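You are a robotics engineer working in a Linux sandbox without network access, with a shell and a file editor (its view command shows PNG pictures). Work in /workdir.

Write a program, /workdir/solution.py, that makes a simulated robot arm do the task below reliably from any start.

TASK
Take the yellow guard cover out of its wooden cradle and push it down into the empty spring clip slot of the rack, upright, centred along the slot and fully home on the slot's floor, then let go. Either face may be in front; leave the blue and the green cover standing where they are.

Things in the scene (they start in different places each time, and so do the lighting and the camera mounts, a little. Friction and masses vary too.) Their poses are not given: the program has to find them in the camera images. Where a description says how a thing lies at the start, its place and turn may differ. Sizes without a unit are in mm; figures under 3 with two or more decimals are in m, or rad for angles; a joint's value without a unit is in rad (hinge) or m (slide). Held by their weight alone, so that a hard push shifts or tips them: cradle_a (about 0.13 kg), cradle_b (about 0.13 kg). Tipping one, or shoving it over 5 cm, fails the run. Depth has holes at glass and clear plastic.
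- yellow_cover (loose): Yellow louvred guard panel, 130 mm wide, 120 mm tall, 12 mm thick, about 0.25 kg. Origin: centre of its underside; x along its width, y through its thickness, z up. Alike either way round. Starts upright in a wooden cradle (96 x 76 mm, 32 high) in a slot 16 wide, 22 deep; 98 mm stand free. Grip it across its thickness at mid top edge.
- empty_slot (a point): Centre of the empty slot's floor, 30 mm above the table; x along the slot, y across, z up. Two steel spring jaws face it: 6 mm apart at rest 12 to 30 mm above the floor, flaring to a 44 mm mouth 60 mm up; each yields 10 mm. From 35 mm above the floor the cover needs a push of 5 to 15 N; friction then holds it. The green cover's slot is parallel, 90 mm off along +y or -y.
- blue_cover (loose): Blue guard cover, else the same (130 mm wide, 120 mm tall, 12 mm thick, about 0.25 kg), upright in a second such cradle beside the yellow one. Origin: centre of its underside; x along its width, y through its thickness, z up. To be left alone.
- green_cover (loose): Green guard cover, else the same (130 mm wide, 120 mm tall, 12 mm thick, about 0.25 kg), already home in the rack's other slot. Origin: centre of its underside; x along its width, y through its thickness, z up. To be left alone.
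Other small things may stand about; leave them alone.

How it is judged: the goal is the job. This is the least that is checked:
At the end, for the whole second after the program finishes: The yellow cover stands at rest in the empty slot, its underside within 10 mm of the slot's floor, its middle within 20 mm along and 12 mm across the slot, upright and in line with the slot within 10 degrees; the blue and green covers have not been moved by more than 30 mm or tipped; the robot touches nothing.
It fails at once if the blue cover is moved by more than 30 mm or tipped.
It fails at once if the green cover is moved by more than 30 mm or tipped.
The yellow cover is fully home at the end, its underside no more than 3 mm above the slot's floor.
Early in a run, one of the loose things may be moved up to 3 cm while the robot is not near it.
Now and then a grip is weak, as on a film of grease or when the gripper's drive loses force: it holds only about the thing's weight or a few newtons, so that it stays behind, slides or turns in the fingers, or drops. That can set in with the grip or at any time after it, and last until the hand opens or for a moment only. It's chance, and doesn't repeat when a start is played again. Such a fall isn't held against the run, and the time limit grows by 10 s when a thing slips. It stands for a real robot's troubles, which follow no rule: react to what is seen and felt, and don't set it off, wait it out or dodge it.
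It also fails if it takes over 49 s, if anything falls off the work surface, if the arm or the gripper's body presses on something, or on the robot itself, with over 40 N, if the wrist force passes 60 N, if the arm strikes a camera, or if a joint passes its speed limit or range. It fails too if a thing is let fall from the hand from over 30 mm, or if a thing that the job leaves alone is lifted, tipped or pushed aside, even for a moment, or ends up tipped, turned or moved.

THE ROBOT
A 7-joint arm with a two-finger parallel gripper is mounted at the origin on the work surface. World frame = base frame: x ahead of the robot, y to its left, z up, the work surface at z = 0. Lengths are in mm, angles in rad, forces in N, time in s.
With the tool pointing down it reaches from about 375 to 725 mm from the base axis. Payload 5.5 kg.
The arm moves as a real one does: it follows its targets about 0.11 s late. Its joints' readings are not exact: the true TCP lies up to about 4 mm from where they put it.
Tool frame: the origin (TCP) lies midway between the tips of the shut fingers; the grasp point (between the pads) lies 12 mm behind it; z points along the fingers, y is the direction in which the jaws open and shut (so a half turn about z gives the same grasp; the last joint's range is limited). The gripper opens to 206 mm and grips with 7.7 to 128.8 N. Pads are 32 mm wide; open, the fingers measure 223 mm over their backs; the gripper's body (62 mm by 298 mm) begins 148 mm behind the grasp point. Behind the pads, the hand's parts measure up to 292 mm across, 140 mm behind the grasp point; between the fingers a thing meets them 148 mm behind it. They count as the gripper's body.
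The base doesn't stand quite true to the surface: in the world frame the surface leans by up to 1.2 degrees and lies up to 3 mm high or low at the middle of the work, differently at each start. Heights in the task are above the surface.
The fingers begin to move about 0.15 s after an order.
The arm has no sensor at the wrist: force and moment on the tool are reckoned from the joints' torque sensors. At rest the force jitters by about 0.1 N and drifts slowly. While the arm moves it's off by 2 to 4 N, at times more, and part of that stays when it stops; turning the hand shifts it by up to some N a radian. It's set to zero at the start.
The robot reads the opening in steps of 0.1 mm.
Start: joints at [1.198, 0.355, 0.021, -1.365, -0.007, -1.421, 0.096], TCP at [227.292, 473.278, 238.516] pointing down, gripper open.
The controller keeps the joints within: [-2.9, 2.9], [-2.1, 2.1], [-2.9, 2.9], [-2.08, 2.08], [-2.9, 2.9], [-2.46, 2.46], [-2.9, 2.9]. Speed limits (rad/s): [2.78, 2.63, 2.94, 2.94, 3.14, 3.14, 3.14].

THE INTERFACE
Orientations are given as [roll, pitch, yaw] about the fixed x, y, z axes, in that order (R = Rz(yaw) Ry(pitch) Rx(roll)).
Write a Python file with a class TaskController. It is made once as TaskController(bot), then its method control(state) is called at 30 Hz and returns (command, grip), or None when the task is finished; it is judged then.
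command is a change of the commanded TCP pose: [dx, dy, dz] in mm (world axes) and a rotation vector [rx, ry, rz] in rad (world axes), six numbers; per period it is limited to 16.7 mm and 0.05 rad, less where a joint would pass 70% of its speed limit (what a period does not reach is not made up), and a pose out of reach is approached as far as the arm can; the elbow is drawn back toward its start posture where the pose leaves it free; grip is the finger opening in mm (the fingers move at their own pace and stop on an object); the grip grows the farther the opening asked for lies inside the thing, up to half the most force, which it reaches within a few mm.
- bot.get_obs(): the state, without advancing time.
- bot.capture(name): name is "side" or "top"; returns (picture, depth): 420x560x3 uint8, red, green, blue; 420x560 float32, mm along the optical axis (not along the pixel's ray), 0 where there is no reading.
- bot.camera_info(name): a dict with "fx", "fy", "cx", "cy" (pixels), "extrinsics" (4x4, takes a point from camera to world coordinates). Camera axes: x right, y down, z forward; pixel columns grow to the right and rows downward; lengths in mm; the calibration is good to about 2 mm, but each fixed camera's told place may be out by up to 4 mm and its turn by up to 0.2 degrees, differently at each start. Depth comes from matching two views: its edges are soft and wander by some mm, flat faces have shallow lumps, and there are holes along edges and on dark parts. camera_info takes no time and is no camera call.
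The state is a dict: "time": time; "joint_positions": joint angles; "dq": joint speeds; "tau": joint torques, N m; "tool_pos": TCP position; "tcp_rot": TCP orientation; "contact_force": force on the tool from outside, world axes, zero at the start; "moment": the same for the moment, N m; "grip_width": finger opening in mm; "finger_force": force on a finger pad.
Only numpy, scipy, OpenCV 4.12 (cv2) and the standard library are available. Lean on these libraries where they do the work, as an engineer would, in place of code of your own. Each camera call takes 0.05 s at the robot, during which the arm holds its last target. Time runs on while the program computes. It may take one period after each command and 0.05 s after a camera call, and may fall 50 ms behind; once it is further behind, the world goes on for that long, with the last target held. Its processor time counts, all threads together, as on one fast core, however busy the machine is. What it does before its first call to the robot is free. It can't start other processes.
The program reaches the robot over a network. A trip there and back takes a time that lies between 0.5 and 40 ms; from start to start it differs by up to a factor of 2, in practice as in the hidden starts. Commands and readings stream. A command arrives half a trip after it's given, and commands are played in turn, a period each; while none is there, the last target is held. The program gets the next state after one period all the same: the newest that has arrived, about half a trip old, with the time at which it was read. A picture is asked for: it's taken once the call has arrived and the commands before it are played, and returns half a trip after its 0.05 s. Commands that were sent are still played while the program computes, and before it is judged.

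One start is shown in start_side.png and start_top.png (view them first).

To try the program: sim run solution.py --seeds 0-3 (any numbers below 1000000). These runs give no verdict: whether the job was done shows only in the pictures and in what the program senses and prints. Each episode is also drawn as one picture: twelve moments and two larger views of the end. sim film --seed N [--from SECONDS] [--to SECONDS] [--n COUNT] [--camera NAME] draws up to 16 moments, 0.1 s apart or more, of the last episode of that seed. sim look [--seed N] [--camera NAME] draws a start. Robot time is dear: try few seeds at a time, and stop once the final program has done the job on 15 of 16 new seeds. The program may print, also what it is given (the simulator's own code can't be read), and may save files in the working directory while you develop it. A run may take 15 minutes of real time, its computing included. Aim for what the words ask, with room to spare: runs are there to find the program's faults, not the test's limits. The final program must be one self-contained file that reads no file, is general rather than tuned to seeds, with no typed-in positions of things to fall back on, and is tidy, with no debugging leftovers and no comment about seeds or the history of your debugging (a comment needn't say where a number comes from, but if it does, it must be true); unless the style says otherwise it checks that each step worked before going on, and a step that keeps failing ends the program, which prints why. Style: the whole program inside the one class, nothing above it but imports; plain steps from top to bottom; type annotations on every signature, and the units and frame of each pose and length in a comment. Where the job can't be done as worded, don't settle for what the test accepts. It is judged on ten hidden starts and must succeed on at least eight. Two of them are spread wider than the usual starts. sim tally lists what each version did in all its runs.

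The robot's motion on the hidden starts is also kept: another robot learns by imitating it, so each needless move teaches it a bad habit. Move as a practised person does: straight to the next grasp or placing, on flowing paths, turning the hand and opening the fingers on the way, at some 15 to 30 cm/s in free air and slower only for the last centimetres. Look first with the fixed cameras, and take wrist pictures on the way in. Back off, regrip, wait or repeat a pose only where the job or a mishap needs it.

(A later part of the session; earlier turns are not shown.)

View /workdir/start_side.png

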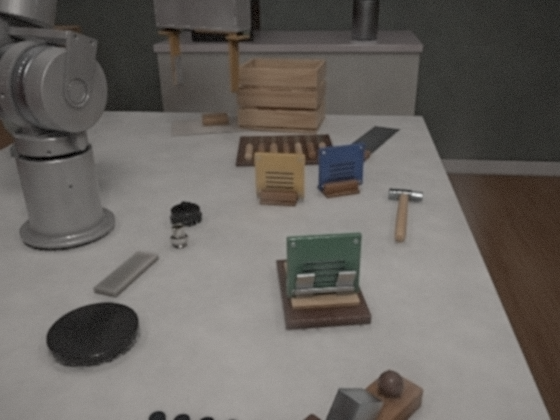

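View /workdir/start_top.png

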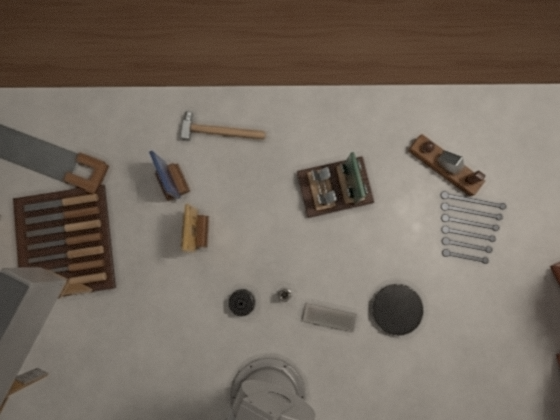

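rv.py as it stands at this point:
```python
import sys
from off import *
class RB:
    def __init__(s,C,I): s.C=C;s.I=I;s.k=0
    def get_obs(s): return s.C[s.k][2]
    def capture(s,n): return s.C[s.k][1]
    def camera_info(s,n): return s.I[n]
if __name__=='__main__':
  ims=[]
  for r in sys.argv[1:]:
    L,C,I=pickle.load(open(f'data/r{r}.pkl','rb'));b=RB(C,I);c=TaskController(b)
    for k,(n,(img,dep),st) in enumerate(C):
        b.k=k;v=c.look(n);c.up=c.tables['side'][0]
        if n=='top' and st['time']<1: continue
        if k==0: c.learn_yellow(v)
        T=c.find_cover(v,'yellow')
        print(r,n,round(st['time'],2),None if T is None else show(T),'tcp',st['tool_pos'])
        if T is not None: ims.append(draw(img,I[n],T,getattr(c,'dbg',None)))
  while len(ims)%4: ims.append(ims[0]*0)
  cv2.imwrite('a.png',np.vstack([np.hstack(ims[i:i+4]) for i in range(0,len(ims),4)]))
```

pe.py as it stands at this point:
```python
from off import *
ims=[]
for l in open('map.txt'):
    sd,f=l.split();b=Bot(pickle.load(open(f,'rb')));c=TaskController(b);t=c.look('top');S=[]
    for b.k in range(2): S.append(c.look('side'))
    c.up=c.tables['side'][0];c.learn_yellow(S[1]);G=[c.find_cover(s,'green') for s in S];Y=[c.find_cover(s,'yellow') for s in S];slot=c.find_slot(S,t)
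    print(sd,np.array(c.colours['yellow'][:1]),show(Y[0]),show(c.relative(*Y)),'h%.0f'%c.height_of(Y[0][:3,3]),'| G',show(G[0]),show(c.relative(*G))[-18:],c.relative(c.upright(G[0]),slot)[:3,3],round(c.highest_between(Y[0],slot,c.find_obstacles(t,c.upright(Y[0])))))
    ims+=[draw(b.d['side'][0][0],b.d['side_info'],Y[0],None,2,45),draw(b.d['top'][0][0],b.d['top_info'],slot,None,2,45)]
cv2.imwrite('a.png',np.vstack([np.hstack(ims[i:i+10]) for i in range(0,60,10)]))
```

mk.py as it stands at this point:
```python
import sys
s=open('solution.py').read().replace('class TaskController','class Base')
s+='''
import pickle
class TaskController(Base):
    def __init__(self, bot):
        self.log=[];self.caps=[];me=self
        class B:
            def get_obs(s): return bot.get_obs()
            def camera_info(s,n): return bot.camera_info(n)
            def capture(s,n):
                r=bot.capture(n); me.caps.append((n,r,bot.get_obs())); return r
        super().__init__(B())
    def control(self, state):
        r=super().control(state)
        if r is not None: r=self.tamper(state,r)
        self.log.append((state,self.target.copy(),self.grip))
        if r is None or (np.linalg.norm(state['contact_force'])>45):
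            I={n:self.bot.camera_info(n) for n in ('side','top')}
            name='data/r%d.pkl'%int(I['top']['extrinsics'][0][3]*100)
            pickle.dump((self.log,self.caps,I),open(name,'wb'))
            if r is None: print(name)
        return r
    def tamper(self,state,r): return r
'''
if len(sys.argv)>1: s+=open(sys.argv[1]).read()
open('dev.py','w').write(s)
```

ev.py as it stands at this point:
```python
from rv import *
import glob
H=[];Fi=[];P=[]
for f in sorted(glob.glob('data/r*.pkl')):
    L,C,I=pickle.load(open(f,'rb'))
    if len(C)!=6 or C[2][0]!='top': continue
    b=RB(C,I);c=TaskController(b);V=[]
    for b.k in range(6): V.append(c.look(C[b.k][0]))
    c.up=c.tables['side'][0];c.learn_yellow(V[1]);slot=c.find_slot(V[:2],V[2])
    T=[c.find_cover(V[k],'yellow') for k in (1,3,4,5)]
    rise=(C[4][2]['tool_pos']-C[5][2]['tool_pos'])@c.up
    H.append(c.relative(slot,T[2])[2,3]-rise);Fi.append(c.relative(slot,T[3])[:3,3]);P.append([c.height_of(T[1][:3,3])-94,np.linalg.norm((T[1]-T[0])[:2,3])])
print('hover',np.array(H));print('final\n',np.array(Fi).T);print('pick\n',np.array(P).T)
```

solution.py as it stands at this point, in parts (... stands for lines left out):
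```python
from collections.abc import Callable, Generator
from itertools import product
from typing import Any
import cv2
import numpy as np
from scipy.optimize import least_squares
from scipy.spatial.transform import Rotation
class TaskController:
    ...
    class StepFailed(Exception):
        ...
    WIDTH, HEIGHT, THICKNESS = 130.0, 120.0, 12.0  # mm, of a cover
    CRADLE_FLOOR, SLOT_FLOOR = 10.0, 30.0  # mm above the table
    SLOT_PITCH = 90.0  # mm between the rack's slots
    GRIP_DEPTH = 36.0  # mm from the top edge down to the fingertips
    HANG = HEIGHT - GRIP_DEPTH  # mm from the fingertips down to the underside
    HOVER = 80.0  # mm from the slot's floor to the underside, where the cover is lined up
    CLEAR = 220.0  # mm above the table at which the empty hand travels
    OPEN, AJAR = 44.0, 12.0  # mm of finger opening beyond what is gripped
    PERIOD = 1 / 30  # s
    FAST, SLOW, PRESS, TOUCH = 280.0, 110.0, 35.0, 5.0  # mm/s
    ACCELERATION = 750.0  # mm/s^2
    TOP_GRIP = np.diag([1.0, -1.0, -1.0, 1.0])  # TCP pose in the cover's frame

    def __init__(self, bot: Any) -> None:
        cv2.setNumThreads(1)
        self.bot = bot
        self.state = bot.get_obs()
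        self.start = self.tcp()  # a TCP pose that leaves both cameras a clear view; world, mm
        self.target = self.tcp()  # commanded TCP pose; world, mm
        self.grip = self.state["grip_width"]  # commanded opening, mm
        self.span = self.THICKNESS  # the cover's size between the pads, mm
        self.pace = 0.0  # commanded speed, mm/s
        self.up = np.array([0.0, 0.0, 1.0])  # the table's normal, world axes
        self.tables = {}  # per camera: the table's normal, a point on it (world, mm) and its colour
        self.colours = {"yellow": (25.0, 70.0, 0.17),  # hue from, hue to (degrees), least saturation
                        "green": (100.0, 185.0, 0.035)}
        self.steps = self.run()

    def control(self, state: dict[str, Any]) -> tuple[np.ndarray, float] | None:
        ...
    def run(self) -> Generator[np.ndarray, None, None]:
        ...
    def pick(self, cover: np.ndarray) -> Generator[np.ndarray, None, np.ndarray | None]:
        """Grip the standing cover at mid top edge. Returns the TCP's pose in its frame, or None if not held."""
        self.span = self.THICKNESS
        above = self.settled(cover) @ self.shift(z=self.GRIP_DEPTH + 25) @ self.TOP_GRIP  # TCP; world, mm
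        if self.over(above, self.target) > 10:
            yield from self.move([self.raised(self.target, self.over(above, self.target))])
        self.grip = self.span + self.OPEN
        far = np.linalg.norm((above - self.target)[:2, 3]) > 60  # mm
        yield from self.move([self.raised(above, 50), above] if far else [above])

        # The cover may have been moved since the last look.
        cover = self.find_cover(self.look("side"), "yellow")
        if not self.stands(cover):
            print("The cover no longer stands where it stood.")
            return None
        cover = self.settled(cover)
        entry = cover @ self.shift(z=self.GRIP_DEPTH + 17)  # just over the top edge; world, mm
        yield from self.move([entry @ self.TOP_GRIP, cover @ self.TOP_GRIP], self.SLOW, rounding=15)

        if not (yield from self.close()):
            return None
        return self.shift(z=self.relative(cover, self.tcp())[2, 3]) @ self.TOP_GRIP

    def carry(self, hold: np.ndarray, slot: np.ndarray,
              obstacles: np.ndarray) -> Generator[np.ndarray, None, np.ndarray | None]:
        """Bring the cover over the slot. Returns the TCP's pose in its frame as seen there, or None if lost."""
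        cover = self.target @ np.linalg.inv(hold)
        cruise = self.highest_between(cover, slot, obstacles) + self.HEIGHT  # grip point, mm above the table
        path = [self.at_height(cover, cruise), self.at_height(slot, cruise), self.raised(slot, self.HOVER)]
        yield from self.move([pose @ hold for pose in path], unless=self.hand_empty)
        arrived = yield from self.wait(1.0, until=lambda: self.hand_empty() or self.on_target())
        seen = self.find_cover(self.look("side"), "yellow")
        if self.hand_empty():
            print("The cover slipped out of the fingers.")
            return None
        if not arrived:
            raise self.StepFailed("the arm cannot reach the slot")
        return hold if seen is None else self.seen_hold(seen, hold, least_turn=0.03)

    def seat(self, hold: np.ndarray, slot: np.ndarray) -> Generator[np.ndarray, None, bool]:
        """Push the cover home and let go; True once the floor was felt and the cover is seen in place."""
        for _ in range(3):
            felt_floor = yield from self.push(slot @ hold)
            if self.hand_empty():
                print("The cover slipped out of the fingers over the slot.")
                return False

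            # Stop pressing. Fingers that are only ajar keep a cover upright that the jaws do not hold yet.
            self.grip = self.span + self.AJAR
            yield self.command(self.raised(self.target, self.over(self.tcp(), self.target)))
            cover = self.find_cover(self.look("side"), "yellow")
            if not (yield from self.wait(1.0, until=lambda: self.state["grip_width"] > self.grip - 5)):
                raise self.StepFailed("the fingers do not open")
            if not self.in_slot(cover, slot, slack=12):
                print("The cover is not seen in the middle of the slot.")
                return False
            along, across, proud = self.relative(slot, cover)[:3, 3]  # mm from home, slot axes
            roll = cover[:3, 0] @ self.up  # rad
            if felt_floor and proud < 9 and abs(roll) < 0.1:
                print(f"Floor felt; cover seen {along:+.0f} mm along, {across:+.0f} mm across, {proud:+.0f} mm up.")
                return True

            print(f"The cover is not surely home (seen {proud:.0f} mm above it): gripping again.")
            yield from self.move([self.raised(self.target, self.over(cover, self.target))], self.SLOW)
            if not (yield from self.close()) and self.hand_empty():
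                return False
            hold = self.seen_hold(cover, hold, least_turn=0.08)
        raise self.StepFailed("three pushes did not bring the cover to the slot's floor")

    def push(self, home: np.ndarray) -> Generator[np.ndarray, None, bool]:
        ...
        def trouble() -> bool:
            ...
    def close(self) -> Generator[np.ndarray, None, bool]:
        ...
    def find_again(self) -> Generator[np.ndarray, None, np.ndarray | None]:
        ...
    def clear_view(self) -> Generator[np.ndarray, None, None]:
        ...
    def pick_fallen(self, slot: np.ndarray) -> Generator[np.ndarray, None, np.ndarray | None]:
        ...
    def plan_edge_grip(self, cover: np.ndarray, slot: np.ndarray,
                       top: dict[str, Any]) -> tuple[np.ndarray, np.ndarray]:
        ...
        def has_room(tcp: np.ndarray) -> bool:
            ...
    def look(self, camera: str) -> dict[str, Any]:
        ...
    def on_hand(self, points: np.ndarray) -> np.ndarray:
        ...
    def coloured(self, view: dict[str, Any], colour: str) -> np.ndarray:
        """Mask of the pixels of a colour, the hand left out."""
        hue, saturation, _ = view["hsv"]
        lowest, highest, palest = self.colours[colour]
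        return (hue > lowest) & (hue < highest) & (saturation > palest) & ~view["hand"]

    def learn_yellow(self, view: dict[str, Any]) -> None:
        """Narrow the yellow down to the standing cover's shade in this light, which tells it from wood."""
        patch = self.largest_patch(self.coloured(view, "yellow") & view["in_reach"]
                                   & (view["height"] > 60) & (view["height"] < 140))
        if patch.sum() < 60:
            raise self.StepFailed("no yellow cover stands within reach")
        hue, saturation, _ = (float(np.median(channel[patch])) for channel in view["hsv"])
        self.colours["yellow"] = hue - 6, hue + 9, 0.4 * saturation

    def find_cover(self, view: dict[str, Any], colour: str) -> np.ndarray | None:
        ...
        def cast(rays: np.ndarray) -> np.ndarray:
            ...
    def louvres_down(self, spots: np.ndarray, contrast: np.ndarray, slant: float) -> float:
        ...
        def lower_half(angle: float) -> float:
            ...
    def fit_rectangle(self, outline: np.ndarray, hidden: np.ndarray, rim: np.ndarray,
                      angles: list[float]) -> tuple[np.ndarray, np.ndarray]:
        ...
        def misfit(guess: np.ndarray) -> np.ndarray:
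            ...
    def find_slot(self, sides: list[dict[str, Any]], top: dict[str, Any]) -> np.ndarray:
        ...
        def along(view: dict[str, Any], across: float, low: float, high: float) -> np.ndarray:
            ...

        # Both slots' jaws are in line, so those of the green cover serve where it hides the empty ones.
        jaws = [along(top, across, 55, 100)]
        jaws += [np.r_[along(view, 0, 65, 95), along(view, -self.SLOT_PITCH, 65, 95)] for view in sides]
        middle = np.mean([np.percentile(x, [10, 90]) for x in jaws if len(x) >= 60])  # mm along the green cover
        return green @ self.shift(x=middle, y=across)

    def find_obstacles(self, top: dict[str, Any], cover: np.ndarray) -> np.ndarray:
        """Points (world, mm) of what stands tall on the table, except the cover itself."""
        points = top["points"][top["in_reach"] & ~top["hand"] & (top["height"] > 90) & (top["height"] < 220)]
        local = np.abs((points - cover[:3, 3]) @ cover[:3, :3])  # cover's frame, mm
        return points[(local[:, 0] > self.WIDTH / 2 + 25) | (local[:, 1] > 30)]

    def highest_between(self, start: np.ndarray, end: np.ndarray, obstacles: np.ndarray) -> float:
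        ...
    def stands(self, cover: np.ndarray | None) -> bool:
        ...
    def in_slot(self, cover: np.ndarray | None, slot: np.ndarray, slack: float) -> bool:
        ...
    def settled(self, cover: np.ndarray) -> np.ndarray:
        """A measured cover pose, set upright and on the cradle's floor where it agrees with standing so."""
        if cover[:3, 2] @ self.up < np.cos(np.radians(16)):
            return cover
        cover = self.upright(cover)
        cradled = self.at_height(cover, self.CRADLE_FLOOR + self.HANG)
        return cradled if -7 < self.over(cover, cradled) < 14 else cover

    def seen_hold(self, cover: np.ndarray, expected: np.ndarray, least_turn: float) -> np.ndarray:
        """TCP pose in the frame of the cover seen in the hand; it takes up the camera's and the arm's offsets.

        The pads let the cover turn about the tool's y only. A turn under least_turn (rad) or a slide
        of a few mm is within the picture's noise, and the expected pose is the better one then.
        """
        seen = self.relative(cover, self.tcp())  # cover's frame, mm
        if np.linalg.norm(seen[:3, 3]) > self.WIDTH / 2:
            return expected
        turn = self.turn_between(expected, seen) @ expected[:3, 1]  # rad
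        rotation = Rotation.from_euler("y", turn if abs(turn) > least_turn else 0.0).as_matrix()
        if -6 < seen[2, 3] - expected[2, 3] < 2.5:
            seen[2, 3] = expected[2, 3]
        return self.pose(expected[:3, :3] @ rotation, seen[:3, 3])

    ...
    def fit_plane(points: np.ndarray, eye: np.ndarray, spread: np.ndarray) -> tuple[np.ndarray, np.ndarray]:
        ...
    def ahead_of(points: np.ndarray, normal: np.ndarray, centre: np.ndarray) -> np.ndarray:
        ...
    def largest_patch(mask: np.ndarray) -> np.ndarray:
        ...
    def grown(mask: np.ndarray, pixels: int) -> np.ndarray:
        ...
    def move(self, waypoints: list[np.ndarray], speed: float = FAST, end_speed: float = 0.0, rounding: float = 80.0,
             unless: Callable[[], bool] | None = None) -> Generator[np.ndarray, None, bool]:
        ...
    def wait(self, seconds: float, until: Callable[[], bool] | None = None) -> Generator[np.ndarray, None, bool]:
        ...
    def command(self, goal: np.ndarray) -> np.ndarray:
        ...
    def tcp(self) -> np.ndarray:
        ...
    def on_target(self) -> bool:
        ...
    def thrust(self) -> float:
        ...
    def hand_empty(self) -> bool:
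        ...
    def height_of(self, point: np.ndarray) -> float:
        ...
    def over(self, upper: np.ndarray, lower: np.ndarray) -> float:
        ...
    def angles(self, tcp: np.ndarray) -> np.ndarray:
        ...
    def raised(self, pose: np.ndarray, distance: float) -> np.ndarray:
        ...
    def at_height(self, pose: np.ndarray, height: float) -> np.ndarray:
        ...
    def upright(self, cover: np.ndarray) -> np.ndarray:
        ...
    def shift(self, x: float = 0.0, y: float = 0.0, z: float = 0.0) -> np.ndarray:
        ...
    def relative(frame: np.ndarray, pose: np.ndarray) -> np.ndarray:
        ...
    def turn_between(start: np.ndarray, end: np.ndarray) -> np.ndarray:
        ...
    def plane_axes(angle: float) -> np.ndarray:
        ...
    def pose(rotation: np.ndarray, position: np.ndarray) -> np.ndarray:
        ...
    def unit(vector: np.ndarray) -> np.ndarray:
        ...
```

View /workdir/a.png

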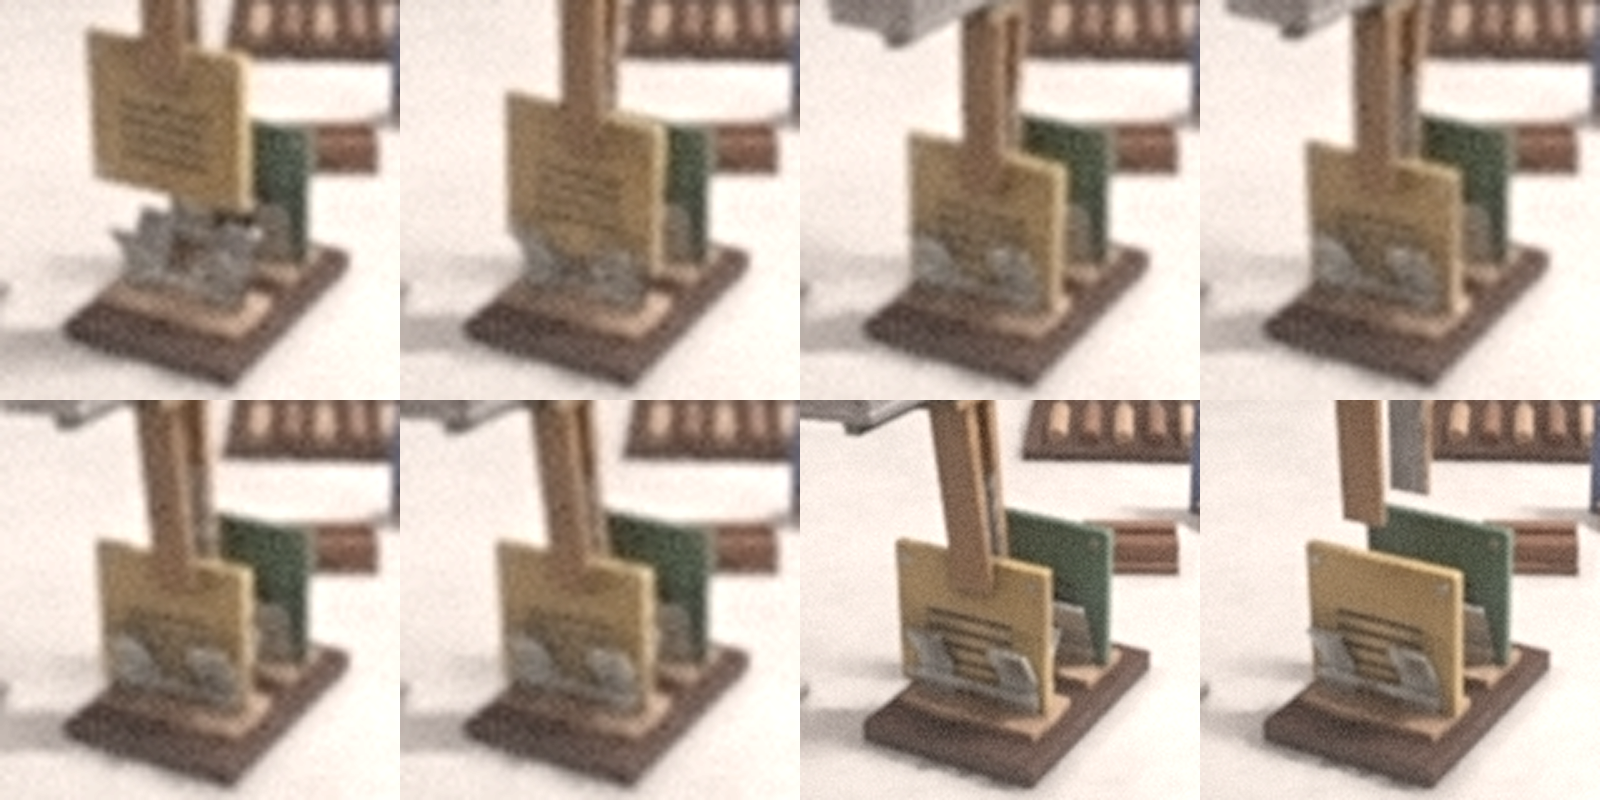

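```bash
cd /workdir; python3 - <<'E'
s=open('solution.py').read()
def rep(a,b,n=1):
    global s
    assert s.count(a)==n,(s.count(a),a)
    s=s.replace(a,b)
rep("""            cover = self.find_cover(self.look("side"), "yellow")
            if not (yield from self.wait(1.0""","""            cover = self.find_in_slot(self.look("side"), slot)
            if not (yield from self.wait(1.0""")
rep("""            roll = cover[:3, 0] @ self.up  # rad
            if felt_floor and proud < 9 and abs(roll) < 0.1:
""","""            if felt_floor and proud < 6:
""")
rep("hold = self.seen_hold(cover, hold, least_turn=0.08)","hold = self.relative(cover, self.target)")
rep("self.seen_hold(seen, hold, least_turn=0.03)","self.seen_hold(seen, hold)")
rep(", least_turn: float)",")")
rep("A turn under least_turn (rad) or a slide","A turn of a degree or two or a slide")
rep("> least_turn else","> 0.035 else")
rep("    def find_obstacles(",'''    def find_in_slot(self, view: dict[str, Any], slot: np.ndarray) -> np.ndarray | None:
        """Pose of what stands in the slot, or None. Little of it shows, so only its top edge is measured."""
        chosen = view["in_reach"] & ~view["hand"] & (view["height"] > 105) & (view["height"] < 230)
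        local = (view["points"][chosen] - slot[:3, 3]) @ slot[:3, :3]  # slot axes, mm
        x, _, z = local[(np.abs(local[:, 0]) < 95) & (np.abs(local[:, 1] + self.THICKNESS / 2) < 14)].T
        shoulders = [z[np.abs(x - side * 43) < 15] for side in (-1, 1)]  # either side of the fingers
        if min(map(len, shoulders)) < 30:
            return None
        edge = np.mean([np.percentile(heights, 95) for heights in shoulders]) + 5  # mm; soft edges read low
        return slot @ self.shift(x=np.percentile(x, [2, 98]).mean(), z=edge - self.GRIP_DEPTH)

    def find_obstacles(''')
rep('''        lowest, highest, palest = self.colours[colour]
        return (hue > lowest) & (hue < highest) & (saturation > palest) & ~view["hand"]
''','''        shade, below, above, palest = self.colours[colour]
        vivid = (saturation > palest) & ~view["hand"]
        # The hue changes a little with the light on the face, so centre on that of a standing cover.
        standing = hue[vivid & view["in_reach"] & (view["height"] > 60) & (np.abs(hue - shade) < above)]
        if len(standing) > 150:
            shade = np.median(standing)
        return vivid & (hue > shade - below) & (hue < shade + above)
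''')
rep('''        self.colours = {"yellow": (25.0, 70.0, 0.17),  # hue from, hue to (degrees), least saturation
                        "green": (100.0, 185.0, 0.035)}''','''        # Hue, how far below and above it a pixel may be (degrees), and the least saturation.
        self.colours = {"yellow": (45.0, 15.0, 20.0, 0.17), "green": (142.0, 42.0, 42.0, 0.035)}''')
rep("hue - 6, hue + 9, 0.4 * saturation","hue, 6.0, 9.0, 0.4 * saturation")
rep("110.0, 35.0, 5.0","110.0, 35.0, 4.5")
open('solution.py','w').write(s)
E
cat > ev3.py <<'E'
from rv import *
import glob
for f in sorted(glob.glob('data/r*.pkl')):
    L,C,I=pickle.load(open(f,'rb'))
    if len(C)<6 or C[2][0]!='top' or C[-1][0]!='side': continue
    b=RB(C,I);c=TaskController(b);V=[]
    for b.k in range(len(C)): V.append(c.look(C[b.k][0]))
    c.up=c.tables['side'][0];c.learn_yellow(V[1]);slot=c.find_slot(V[:2],V[2]);c.state=C[-2][2]
    print(f,len(C),c.relative(slot,c.find_in_slot(V[-1],slot))[:3,3],show(c.relative(c.find_cover(V[-2],'yellow'),c.tcp()@c.TOP_GRIP)))
E
python3 ev3.py; python3 pe.py | cut -c1-150 | head -30;  python3 rv.py 38937 35121 36890 40753 | grep top; sim run solution.py --seeds 300-315 | grep -v -E "printed|drawn"
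```

```text
data/r35121.pkl 12 [-0.5  0.  -1.1] [ 1.4  6.3 -4.2] [ -2.8 -37.5  91.7]
data/r36794.pkl 11 [ 0.7 -0.   0.1] [-2.2  6.2 -9.5] [-0.1  0.4  0.9]
data/r36890.pkl 9 [-2.4  0.   2.4] [ -3.5 -12.5   2.8] [ -1.6 -32.2  91.5]
data/r36970.pkl 6 [2.4 0.  1.2] [ 1.3  2.3 -1.3] [-0.6 -0.1  0.3]
data/r37812.pkl 6 [ 0.3 -0.  -1.5] [-2.  -1.3 -1.8] [ 1.2  0.4 -0.8]
data/r37897.pkl 6 [-1.4 -0.   2.2] [ 6.3 -3.  -6.1] [-0.3  0.1 -0.4]
data/r38027.pkl 7 [ 1.8  0.  -1.3] [  2.3   2.7 -39.9] [-1.9 -0.6 -1.3]
data/r38419.pkl 6 [ 1.5 -0.  -1.7] [ 3.5  0.5 -1.3] [ 1.4  0.4 -1.1]
data/r38447.pkl 6 [-0.5  0.  -0.7] [ 0.7  0.6 -6.1] [ 0.4  0.2 -1. ]
data/r38857.pkl 6 [-0.2  0.  -0. ] [-2.3 -2.1 -0.4] [ 1.1  0.2 -0.1]
data/r39123.pkl 6 [ 1.6  0.  -0.2] [ 0.7  5.8 -2.7] [-0.1  0.  -0.2]
data/r39448.pkl 6 [-1.9  0.  -1. ] [ 1.9  4.8 -3.3] [ 0.3 -0.3  0.1]
data/r39598.pkl 6 [ 2.   0.  -1.4] [-1.2  3.8 -1.2] [ 0.2 -0.3  0.4]
data/r39664.pkl 6 [ 0.7  0.  -0.8] [-2.9 -3.8 -2.8] [-0.2  0.6  0. ]
data/r40024.pkl 6 [-3.8  0.  -1.2] [-2.   1.8 -4.5] [0.9 0.6 0.6]
data/r40559.pkl 6 [-0.5  0.  -0. ] [-2.7 -0.5 -4.3] [ 1.5 -0.6 -0.8]
data/r40753.pkl 9 [1.  0.  2.4] [-2.7 -3.6 -0.8] [-2.8 75.4 87.4]
data/r41418.pkl 6 [-0.2  0.  -0.8] [-0.2  3.8 -1. ] [-0.7 -1.5 -0.6]
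100: [39.] [559.4 287.5  92.3] [ 0.8 -0.4 39.6] [ 1.4  2.1 -0.8] [ 0.3 -0.  -0.6] h97 | G [ 620.4 -261.   114.9] [  0.3   1.  -15.7] ] [ 0.1 -0.   0. 
101: [41.7] [419.7 115.6  86.4] [ 0.8 -0.7 -9.5] [-0.3  0.9 -0.2] [-1.  -0.3  0.4] h96 | G [ 496.2 -264.1  109.2] [-1.8 -0.9  3.2] ] [ 0.2 -0.1  0.4] 
102: [38.5] [410.5 182.2  96.5] [-0.6 -0.6 -7.4] [ 0.4 -0.1  0.4] [-2.1  0.1  2.7] h98 | G [ 475.6 -186.1  110.2] [ 0.5 -0.1 -8.3] 0.7] [0.7 0.7 2.3] 
103: [36.5] [581.9 243.4  99.4] [ -0.5  -0.4 -39.9] [ 1.8 -2.   0.7] [ 2.1  2.1 -2.9] h94 | G [ 477.5 -147.5  116.6] [-0.9 -0.7 11.5] ] [-0.6 -0.1  0.
104: [42.3] [480.2  82.2  98.5] [ 1.6  0.3 13. ] [ 0.4  0.3 -0.1] [-0.2  0.5  2.2] h93 | G [ 577.2 -257.9  115.2] [  0.3   0.7 -13.5] ] [-0.8  0.1  0.
105: [40.8] [469.8 320.8 104.5] [ 1.6 -1.3 28.5] [ 0.1 -0.  -0.6] [1.4 0.4 3. ] h100 | G [ 664.  -156.9  119.6] [2.2 1.2 1.3] ] [-1.5 -0.5 -0.5] [  1.
106: [35.6] [538.1 359.4  97.3] [ -2.2   0.8 -29.5] [-0.7  0.8 -3.3] [-1.  -0.5 -3.8] h99 | G [ 594.8 -241.6  108.8] [ 0.9 -1.  -1.2] ] [-0.9 -0.4 -0.
107: [36.] [438.1  50.5  89.5] [ -3.6  -0.7 -13.2] [ 0.  -0.1  0.6] [2.8 0.8 0.9] h97 | G [ 552.3 -184.8  107.4] [-0.7 -1.2  8.4] ] [-1.6 -0.2 -1.1] [
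108: [36.1] [534.   17.6 103.6] [  0.8  -1.2 -27.9] [-0.2 -0.5  0.5] [ 1.1  0.4 -1.4] h96 | G [703.4 -41.3 125.3] [ 2.1 -0.7 -4.9] ] [-1.2 -0.3  0.1] 
109: [43.6] [447.7 101.2  95.4] [-1.7  0.2 18.7] [-0.1  0.4 -0.3] [-2.4 -0.2 -0.9] h94 | G [ 509.7 -141.3  118.9] [-3.4 -1.4 -4.7] ] [ 1.8 -0.4 -0.4] 
110: [38.5] [533.2 388.1  94. ] [ 1.6 -2.8 30. ] [-0.1  0.  -0.7] [-2.8  1.4 -1. ] h98 | G [ 519.8 -240.   110.7] [-0.6 -0.7 -0.3] ] [-0.1  0.1  0.5] 
111: [39.3] [626.3  93.7 100.5] [ 1.4 -0.9 24. ] [ 1.1  2.1 -2. ] [-1.1  0.7  2.3] h96 | G [ 439.6 -258.9  121.3] [-1.8  0.3  5.8] 0. ] [0.6 0.4 0.4] 
112: [42.1] [638.6  77.1  93.6] [ -1.2  -0.9 -11.7] [ 0.4 -1.1  0.7] [-0.2  0.3  1.7] h94 | G [ 530.2 -163.7  118.1] [  0.5   0.2 -16.6] 0.8] [0.2 0.2
113: [39.] [441.5 223.7  99.6] [-5.9 -1.5  2.7] [-0.1  0.7 -0.3] [ 0.  -0.8  2. ] h95 | G [ 589.3 -173.6  114.8] [-0.4  0.1  4.1] ] [ 0.3  0.2 -0.1] [
114: [37.2] [551.3  25.3  99.8] [-0.7  0.7 -6.5] [ 0.2  0.4 -0.4] [-0.8 -0.1  0.9] h100 | G [ 561.5 -364.1  121. ] [-0.2 -0.7  7.5] ] [-0.4  0.3 -0.2]
115: [43.3] [531.9 225.4  86.6] [ -1.3  -1.1 -30.2] [ 1.2 -1.4  1.5] [0.6 0.3 0.9] h92 | G [ 622.8 -167.2  115.5] [ 0.4  2.3 11.2] ] [-0.6  0.4  0.5] 
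116: [39.1] [546.9  45.4  97.4] [-1.8 -2.3 -1.4] [-0.  -0.1 -0.1] [ 0.6 -0.1  0.7] h95 | G [ 466.6 -233.6  117.3] [ 0.  -0.7 15.6] ] [-0.3  0.  -0.3] 
117: [45.2] [629.8  13.5  97.5] [ 1.9  0.2 20.3] [-0.   0.2 -0. ] [-1.1 -0.  -1. ] h96 | G [ 689.2 -141.2  114.3] [ 0.9 -1.8 -5.4] ] [-0.6  0.4  1.2] 
118: [43.] [448.7 229.4  94.9] [ 2.6 -0.3 36.3] [-1.3 -1.4  1. ] [ 2.1 -1.7 -1.2] h94 | G [ 583.3 -230.   114.3] [  0.3   0.4 -10.1] ] [ 0.8 -0.1 -0.2
119: [37.6] [504.9 235.3 101.6] [ -0.5   1.  -16. ] [ 0.9 -0.4  0.4] [-2.  -0.3  1.7] h97 | G [ 596.2 -302.1  116.1] [  1.9   0.4 -12.4] ] [-0.2 -0.2 
120: [37.9] [402.1 138.9  88.8] [ 0.3  0.1 -5. ] [ 0.6 -2.1  1.1] [ 0.3 -0.1  0.4] h96 | G [ 667.6 -186.8  108.6] [0.1 0.1 6.5] ] [-0.3 -0.3 -0.6] [ 5
121: [39.3] [500.4 209.9  96.1] [ 2.1  0.  37.8] [ 0.5  0.2 -1. ] [0.8 0.2 1.3] h97 | G [469.4 -47.5 112.8] [-1.6  2.5  2.7] ] [ 1.3 -2.3  0.4] [ -0.2
122: [37.] [668.2 242.9  96.7] [  0.7  -0.2 -16.4] [-0.3  1.4 -0.7] [-0.6  0.1  1.3] h100 | G [ 570.2 -353.2  120.1] [ -1.   -0.7 -10.2] ] [-0.3 -0.6 
123: [38.1] [513.6  68.7  99.9] [-1.2  0.5 -8.2] [-0.   0.5  0.1] [0.5 0.2 1.1] h97 | G [ 511.4 -237.6  117.3] [  2.2   1.6 -10.9] ] [-0.3  0.4  1.1] 
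124: [38.6] [590.9 353.2  97.3] [1.8 2.2 4.8] [-0.3  2.6 -0.5] [-3.8 -0.8 -0.3] h94 | G [ 632.8 -283.3  111.3] [0.2 1.  9.1] ] [-0.3 -0.2 -1.1] [ 5.6 
125: [37.3] [577.8 200.   95.7] [  0.7  -0.5 -25.6] [ 0.4 -1.   0.2] [-0.3 -0.  -0.2] h98 | G [ 562.3 -247.1  112.2] [ -0.8  -0.5 -10.4] ] [-0.6  0.1 
126: [39.6] [526.8  36.3  95.7] [ -2.7  -0.8 -13.2] [-0.6  1.2 -0.7] [ 1.4  0.2 -1.3] h96 | G [ 552.4 -228.7  116.5] [-1.3  0.4 16.1] ] [ 0.4 -0.1  0.
127: [36.4] [561.8 321.3 101. ] [ -1.9   0.8 -28.8] [-0.9  1.7 -1.6] [-2.1 -1.2 -1.2] h99 | G [ 619.8 -296.2  118.2] [ 0.3 -1.2 13.8] ] [-0.1 -0.3 -0.
128: [40.2] [496.4 401.5  94. ] [-3.   0.  11.2] [-0.5 -0.3 -0.4] [ 0.2 -0.2 -2.8] h96 | G [ 620.2 -185.4  111.6] [ 0.   1.9 -3.8] ] [-0.2 -0.2  0. ] 
129: [39.2] [644.2 270.7  97.2] [-0.5 -0.2 -9.3] [ 0.4 -0.8  0.6] [1.3 0.4 0.3] h95 | G [ 554.  -240.4  112. ] [ 0.6 -1.7 12.3] ] [-0.8  0.2  0.2] [ -
38937 top 11.21 [459.5 -11.   16.5] [-104.4    1.6   -3.9] tcp [225.6 474.2 241. ]
35121 top 11.68 [608.4 -90.9 119.5] [-60.7   1.2  -9.1] tcp [226.9 472.8 240.2]
36890 top 10.78 [530.7 -13.7   5.2] [-87.6  -0.1   5.9] tcp [227.6 472.7 238.1]
40753 top 10.8 [482.9 188.5  12.3] [ 89.7   1.2 -24.4] tcp [226.1 472.7 239.6]
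seed 300: ran (11.85 s, 0.07 s of it while the program computed)
  peaks (forces smoothed over 0.04 s; joint_speed as a share of its limit): {'wrist_N': 26.06, 'joint_speed': 0.22}
    Floor felt; cover seen +4 mm along, +0 mm across, +0 mm up.
    Done: the yellow cover is home.
seed 301: ran (11.74 s, 0.07 s of it while the program computed)
  peaks (forces smoothed over 0.04 s; joint_speed as a share of its limit): {'wrist_N': 18.16, 'joint_speed': 0.37}
    Floor felt; cover seen -1 mm along, +0 mm across, -0 mm up.
    Done: the yellow cover is home.
seed 302: ran (11.43 s, 0.06 s of it while the program computed)
  peaks (forces smoothed over 0.04 s; joint_speed as a share of its limit): {'wrist_N': 22.79, 'joint_speed': 0.22}
    Floor felt; cover seen -0 mm along, -0 mm across, -1 mm up.
    Done: the yellow cover is home.
seed 303: ran (11.32 s, 0.06 s of it while the program computed)
  peaks (forces smoothed over 0.04 s; joint_speed as a share of its limit): {'wrist_N': 34.1, 'joint_speed': 0.24}
    Floor felt; cover seen -0 mm along, -0 mm across, -1 mm up.
    Done: the yellow cover is home.
seed 304: ran (11.55 s, 0.06 s of it while the program computed)
  peaks (forces smoothed over 0.04 s; joint_speed as a share of its limit): {'wrist_N': 19.67, 'joint_speed': 0.32}
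    Floor felt; cover seen -1 mm along, +0 mm across, -1 mm up.
    Done: the yellow cover is home.
seed 305: ran (11.46 s, 0.06 s of it while the program computed)
  peaks (forces smoothed over 0.04 s; joint_speed as a share of its limit): {'wrist_N': 33.06, 'joint_speed': 0.22}
    Floor felt; cover seen +3 mm along, +0 mm across, +2 mm up.
    Done: the yellow cover is home.
seed 306: ran (11.26 s, 0.06 s of it while the program computed)
  peaks (forces smoothed over 0.04 s; joint_speed as a share of its limit): {'wrist_N': 30.31, 'joint_speed': 0.32}
    Floor felt; cover seen -0 mm along, +0 mm across, +2 mm up.
    Done: the yellow cover is home.
seed 307: ran (11.27 s, 0.06 s of it while the program computed)
  peaks (forces smoothed over 0.04 s; joint_speed as a share of its limit): {'wrist_N': 20.43, 'joint_speed': 0.24}
    Floor felt; cover seen +1 mm along, +0 mm across, +1 mm up.
    Done: the yellow cover is home.
seed 308: ran (10.98 s, 0.07 s of it while the program computed)
  peaks (forces smoothed over 0.04 s; joint_speed as a share of its limit): {'wrist_N': 22.3, 'joint_speed': 0.21}
    Floor felt; cover seen +3 mm along, +0 mm across, -2 mm up.
    Done: the yellow cover is home.
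seed 309: ran (10.82 s, 0.06 s of it while the program computed)
  peaks (forces smoothed over 0.04 s; joint_speed as a share of its limit): {'wrist_N': 25.67, 'joint_speed': 0.21}
    Floor felt; cover seen -1 mm along, -0 mm across, -0 mm up.
    Done: the yellow cover is home.
seed 310: ran (10.82 s, 0.07 s of it while the program computed)
  peaks (forces smoothed over 0.04 s; joint_speed as a share of its limit): {'wrist_N': 16.86, 'joint_speed': 0.29}
    Floor felt; cover seen +1 mm along, +0 mm across, -2 mm up.
    Done: the yellow cover is home.
seed 311: ran (10.82 s, 0.06 s of it while the program computed)
  peaks (forces smoothed over 0.04 s; joint_speed as a share of its limit): {'wrist_N': 23.7, 'joint_speed': 0.23}
    Floor felt; cover seen +1 mm along, +0 mm across, -5 mm up.
    Done: the yellow cover is home.
seed 312: ran (12.42 s)
  peaks (forces smoothed over 0.04 s; joint_speed as a share of its limit): {'wrist_N': 25.17, 'joint_speed': 0.23}
    Floor felt; cover seen +4 mm along, +0 mm across, +2 mm up.
    Done: the yellow cover is home.
seed 313: ran (11.34 s, 0.07 s of it while the program computed)
  peaks (forces smoothed over 0.04 s; joint_speed as a share of its limit): {'wrist_N': 31.98, 'joint_speed': 0.27}
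    Floor felt; cover seen -1 mm along, -0 mm across, +1 mm up.
    Done: the yellow cover is home.
seed 314: ran (11.87 s, 0.07 s of it while the program computed)
  peaks (forces smoothed over 0.04 s; joint_speed as a share of its limit): {'wrist_N': 12.18, 'joint_speed': 0.29}
    Floor felt; cover seen -2 mm along, +0 mm across, +0 mm up.
    Done: the yellow cover is home.
seed 315: ran (11.0 s, 0.07 s of it while the program computed)
  peaks (forces smoothed over 0.04 s; joint_speed as a share of its limit): {'wrist_N': 26.27, 'joint_speed': 0.22}
    Floor felt; cover seen -2 mm along, +0 mm across, -1 mm up.
    Done: the yellow cover is home.
16 run
```

```bash
cd /workdir; sed -i 's/along, across, proud = /along, _, proud = /; s/ mm along, {across:+.0f} mm across, {proud:+.0f} mm up\./ mm along the slot and {proud:+.0f} mm above home./' solution.py
python3 - <<'E'
import cv2,numpy as np,glob,ast
t=[cv2.imread(glob.glob(f'pics/film_*_{s}.png')[0])[780:1080,760:1120] for s in range(300,316)]
t=[cv2.convertScaleAbs(cv2.resize(x,None,fx=1.3,fy=1.3),alpha=1.4) for x in t]
cv2.imwrite('a.png',np.vstack([np.hstack(t[i:i+4]) for i in range(0,16,4)]))
T=ast.parse(open('solution.py').read())
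print([type(n).__name__ for n in T.body],[f.name for f in ast.walk(T) if isinstance(f,ast.FunctionDef) and (f.returns is None or any(a.annotation is None and a.arg!='self' for a in f.args.args))])
E
awk 'length>120' solution.py
sed "s/if 'laid' not in self.__dict__:/if self.key()==36890 and 'laid' not in self.__dict__:/; /def plan_edge_grip/,\$d" lay.txt > both.txt; cat >> both.txt <<'E'
    def key(self): return int(self.bot.camera_info('top')['extrinsics'][0][3]*100)
    def tamper(self,state,r):
        if self.key()==37812 and len(self.caps)==5 and self.height_of(state['tool_pos'])<150: return r[0],max(r[1],12.6)
        return r
    def pick(self,cover):
        if self.key()==40753: cover=cover@self.shift(x=12,y=28)
        return (yield from super().pick(cover))
E
python3 mk.py both.txt; sim run dev.py --seeds 2-4; sim run solution.py --seeds 209; sim tally | tail -25
```

View /workdir/a.png

```text
['ImportFrom', 'ImportFrom', 'ImportFrom', 'Import', 'Import', 'ImportFrom', 'ImportFrom', 'ClassDef'] []
seed 2: ran (25.92 s, 0.16 s of it while the program computed)
  peaks (forces smoothed over 0.04 s; joint_speed as a share of its limit): {'wrist_N': 13.89, 'joint_speed': 0.45}
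  printed:
    laid at 7.5833
    Floor felt; cover seen -8 mm along the slot and +0 mm above home.
    Done: the yellow cover is home.
    data/r36890.pkl
seed 3: ran (15.98 s, 0.07 s of it while the program computed)
  peaks (forces smoothed over 0.04 s; joint_speed as a share of its limit): {'wrist_N': 15.99, 'joint_speed': 0.31}
  printed:
    The cover is not surely home (seen 32 mm above it): gripping again.
    Floor felt; cover seen -3 mm along the slot and -1 mm above home.
    Done: the yellow cover is home.
    data/r37812.pkl
seed 4: ran (12.67 s, 0.07 s of it while the program computed)
  peaks (forces smoothed over 0.04 s; joint_speed as a share of its limit): {'wrist_N': 18.95, 'joint_speed': 0.23}
  printed:
    Floor felt; cover seen +2 mm along the slot and +1 mm above home.
    Done: the yellow cover is home.
    data/r40753.pkl
seed 2 drawn, picture: /workdir/pics/film_106_2.png
seed 3 drawn, picture: /workdir/pics/film_106_3.png
seed 4 drawn, picture: /workdir/pics/film_106_4.png
3 run
seed 209: ran (11.02 s, 0.06 s of it while the program computed)
  peaks (forces smoothed over 0.04 s; joint_speed as a share of its limit): {'wrist_N': 41.03, 'joint_speed': 0.22}
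  printed:
    Floor felt; cover seen +1 mm along the slot and -1 mm above home.
    Done: the yellow cover is home.
seed 209 drawn, picture: /workdir/pics/film_107_209.png
1 run
versions 1-5: 17 runs
version 6, dev.py: 10 runs, on seeds 7-16; peak wrist force 63 N, highest fall 0 mm, largest shift of a thing to be left alone 12 mm
version 7, dev.py: 1 runs, on seeds 11; peak wrist force 21 N, highest fall 0 mm, largest shift of a thing to be left alone 6 mm
version 8, dev.py: 2 runs, on seeds 2,4; peak wrist force 16 N, highest fall 5 mm, largest shift of a thing to be left alone 5 mm
version 9, dev.py: 2 runs, on seeds 5-6; peak wrist force 31 N, highest fall 0 mm, largest shift of a thing to be left alone 5 mm
version 10, dev.py: 3 runs, on seeds 5-7; peak wrist force 26 N, highest fall 0 mm, largest shift of a thing to be left alone 5 mm
version 11, dev.py: 3 runs, on seeds 5-7; peak wrist force 16 N, highest fall 36 mm, largest shift of a thing to be left alone 6 mm
version 12, probe.py: 30 runs, on seeds 100-129; peak wrist force 0 N, highest fall 0 mm, largest shift of a thing to be left alone 0 mm
version 13, solution.py: 16 runs, on seeds 200-215; peak wrist force 39 N, highest fall 0 mm, largest shift of a thing to be left alone 8 mm
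version 14, dev.py: 3 runs, on seeds 203,205,209; peak wrist force 40 N, highest fall 0 mm, largest shift of a thing to be left alone 6 mm
version 15, solution.py: 16 runs, on seeds 300-315; peak wrist force 34 N, highest fall 0 mm, largest shift of a thing to be left alone 9 mm
version 16, dev.py: 3 runs, on seeds 2-4; peak wrist force 19 N, highest fall 5 mm, largest shift of a thing to be left alone 5 mm
version 17, solution.py as it stands: 1 runs, on seeds 209; peak wrist force 41 N, highest fall 0 mm, largest shift of a thing to be left alone 6 mm
```

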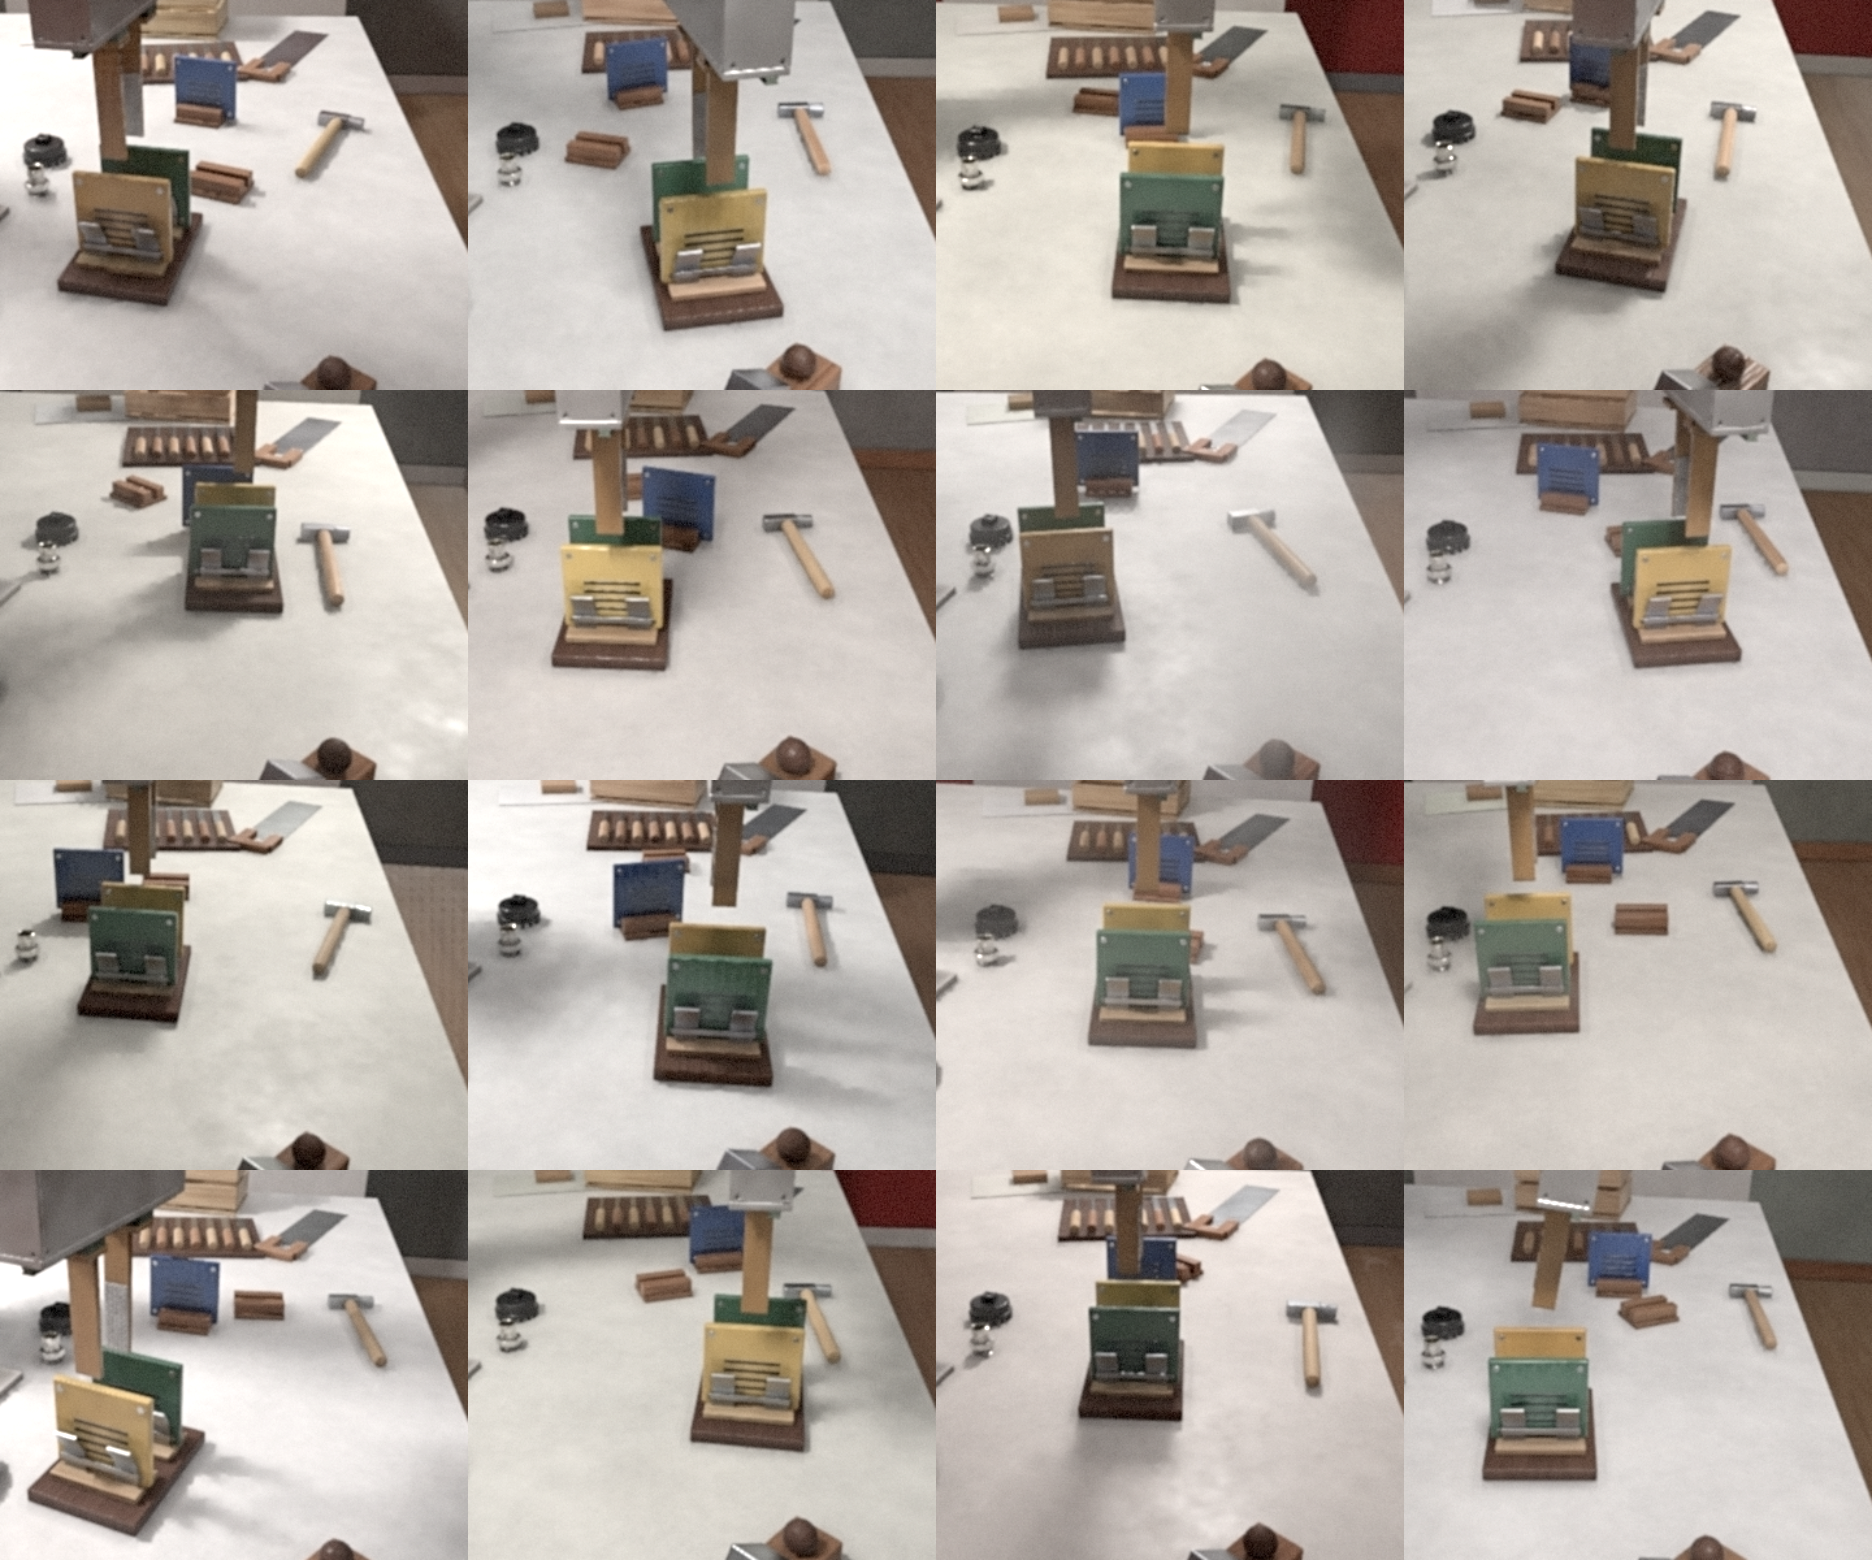

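```bash
cd /workdir; python3 - <<'E'
from rv import *
rows=[]
for r in (37897,39598,39123,36794,39448,40753):
    L,C,I=pickle.load(open(f'data/r{r}.pkl','rb'));a,b=(C[k][1][0][130:380,150:450,::-1] for k in (1,-1))
    rows.append(np.vstack([a,b,cv2.absdiff(a,b)*2]))
    B=RB(C,I);c=TaskController(B);V=[]
    for B.k in range(len(C)): V.append(c.look(C[B.k][0]))
    c.colours['blue']=(224,20,20,.12);c.learn_yellow(V[1]);y=c.upright(c.find_cover(V[1],'yellow'))
    o=[]
    for col in('blue','green'):
        T=c.find_cover(V[1],col);E=I['side']['extrinsics'];best=[]
        for sx in(-55,55):
            q=((T@c.shift(x=sx,z=28))[:3,3]-E[:3,3])@E[:3,:3];u,v=int(q[0]/q[2]*I['side']['fx']+I['side']['cx']),int(q[1]/q[2]*I['side']['fy']+I['side']['cy'])
            m=cv2.matchTemplate(C[-1][1][0][v-10:v+11,u-10:u+11],C[1][1][0][v-6:v+7,u-6:u+7],cv2.TM_CCOEFF_NORMED);_,mx,_,p=cv2.minMaxLoc(m);best.append((round(mx,2),p[0]-4,p[1]-4))
        o.append((col,max(best)))
    print(r,o)
cv2.imwrite('a.png',cv2.convertScaleAbs(np.hstack(rows),alpha=1.5))
E
sim film --seed 209 --from 3.1 --to 4.2 --n 12
```

View /workdir/a.png

```text
37897 [('blue', (0.61, 4, 0)), ('green', (0.98, 0, 0))]
39598 [('blue', (1.0, 0, 0)), ('green', (0.61, 0, 1))]
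39123 [('blue', (1.0, 0, 0)), ('green', (0.99, 0, 0))]
36794 [('blue', (0.88, 0, 0)), ('green', (0.91, 0, 0))]
39448 [('blue', (0.79, 0, 0)), ('green', (1.0, 0, 0))]
40753 [('blue', (0.96, 0, 0)), ('green', (0.83, 0, 0))]
picture: /workdir/pics/part_1_209.png
```

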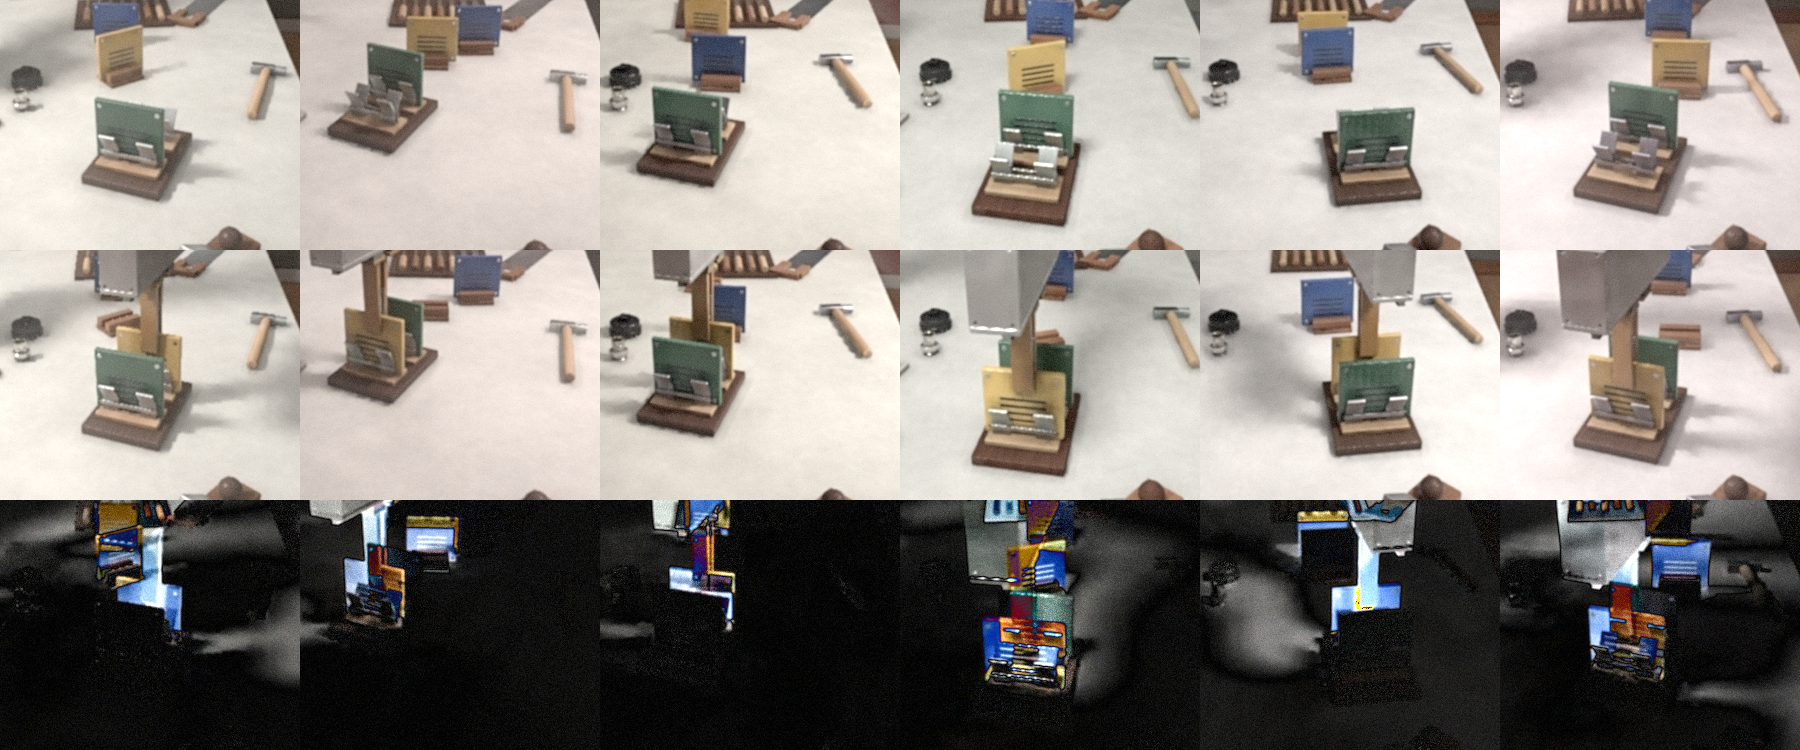

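```bash
cd /workdir; mkdir -p scratch; for f in *.py *.txt a.png b.png side.png top.png data; do [ "$f" = solution.py ] || mv "$f" scratch/; done; python3 -B -c "import solution"; ls; wc -l solution.py; grep -n -i -E "seed|dbg|debug|open\(" solution.py
```

```text
pics
scratch
solution.py
start_side.png
start_top.png
634 solution.py
```

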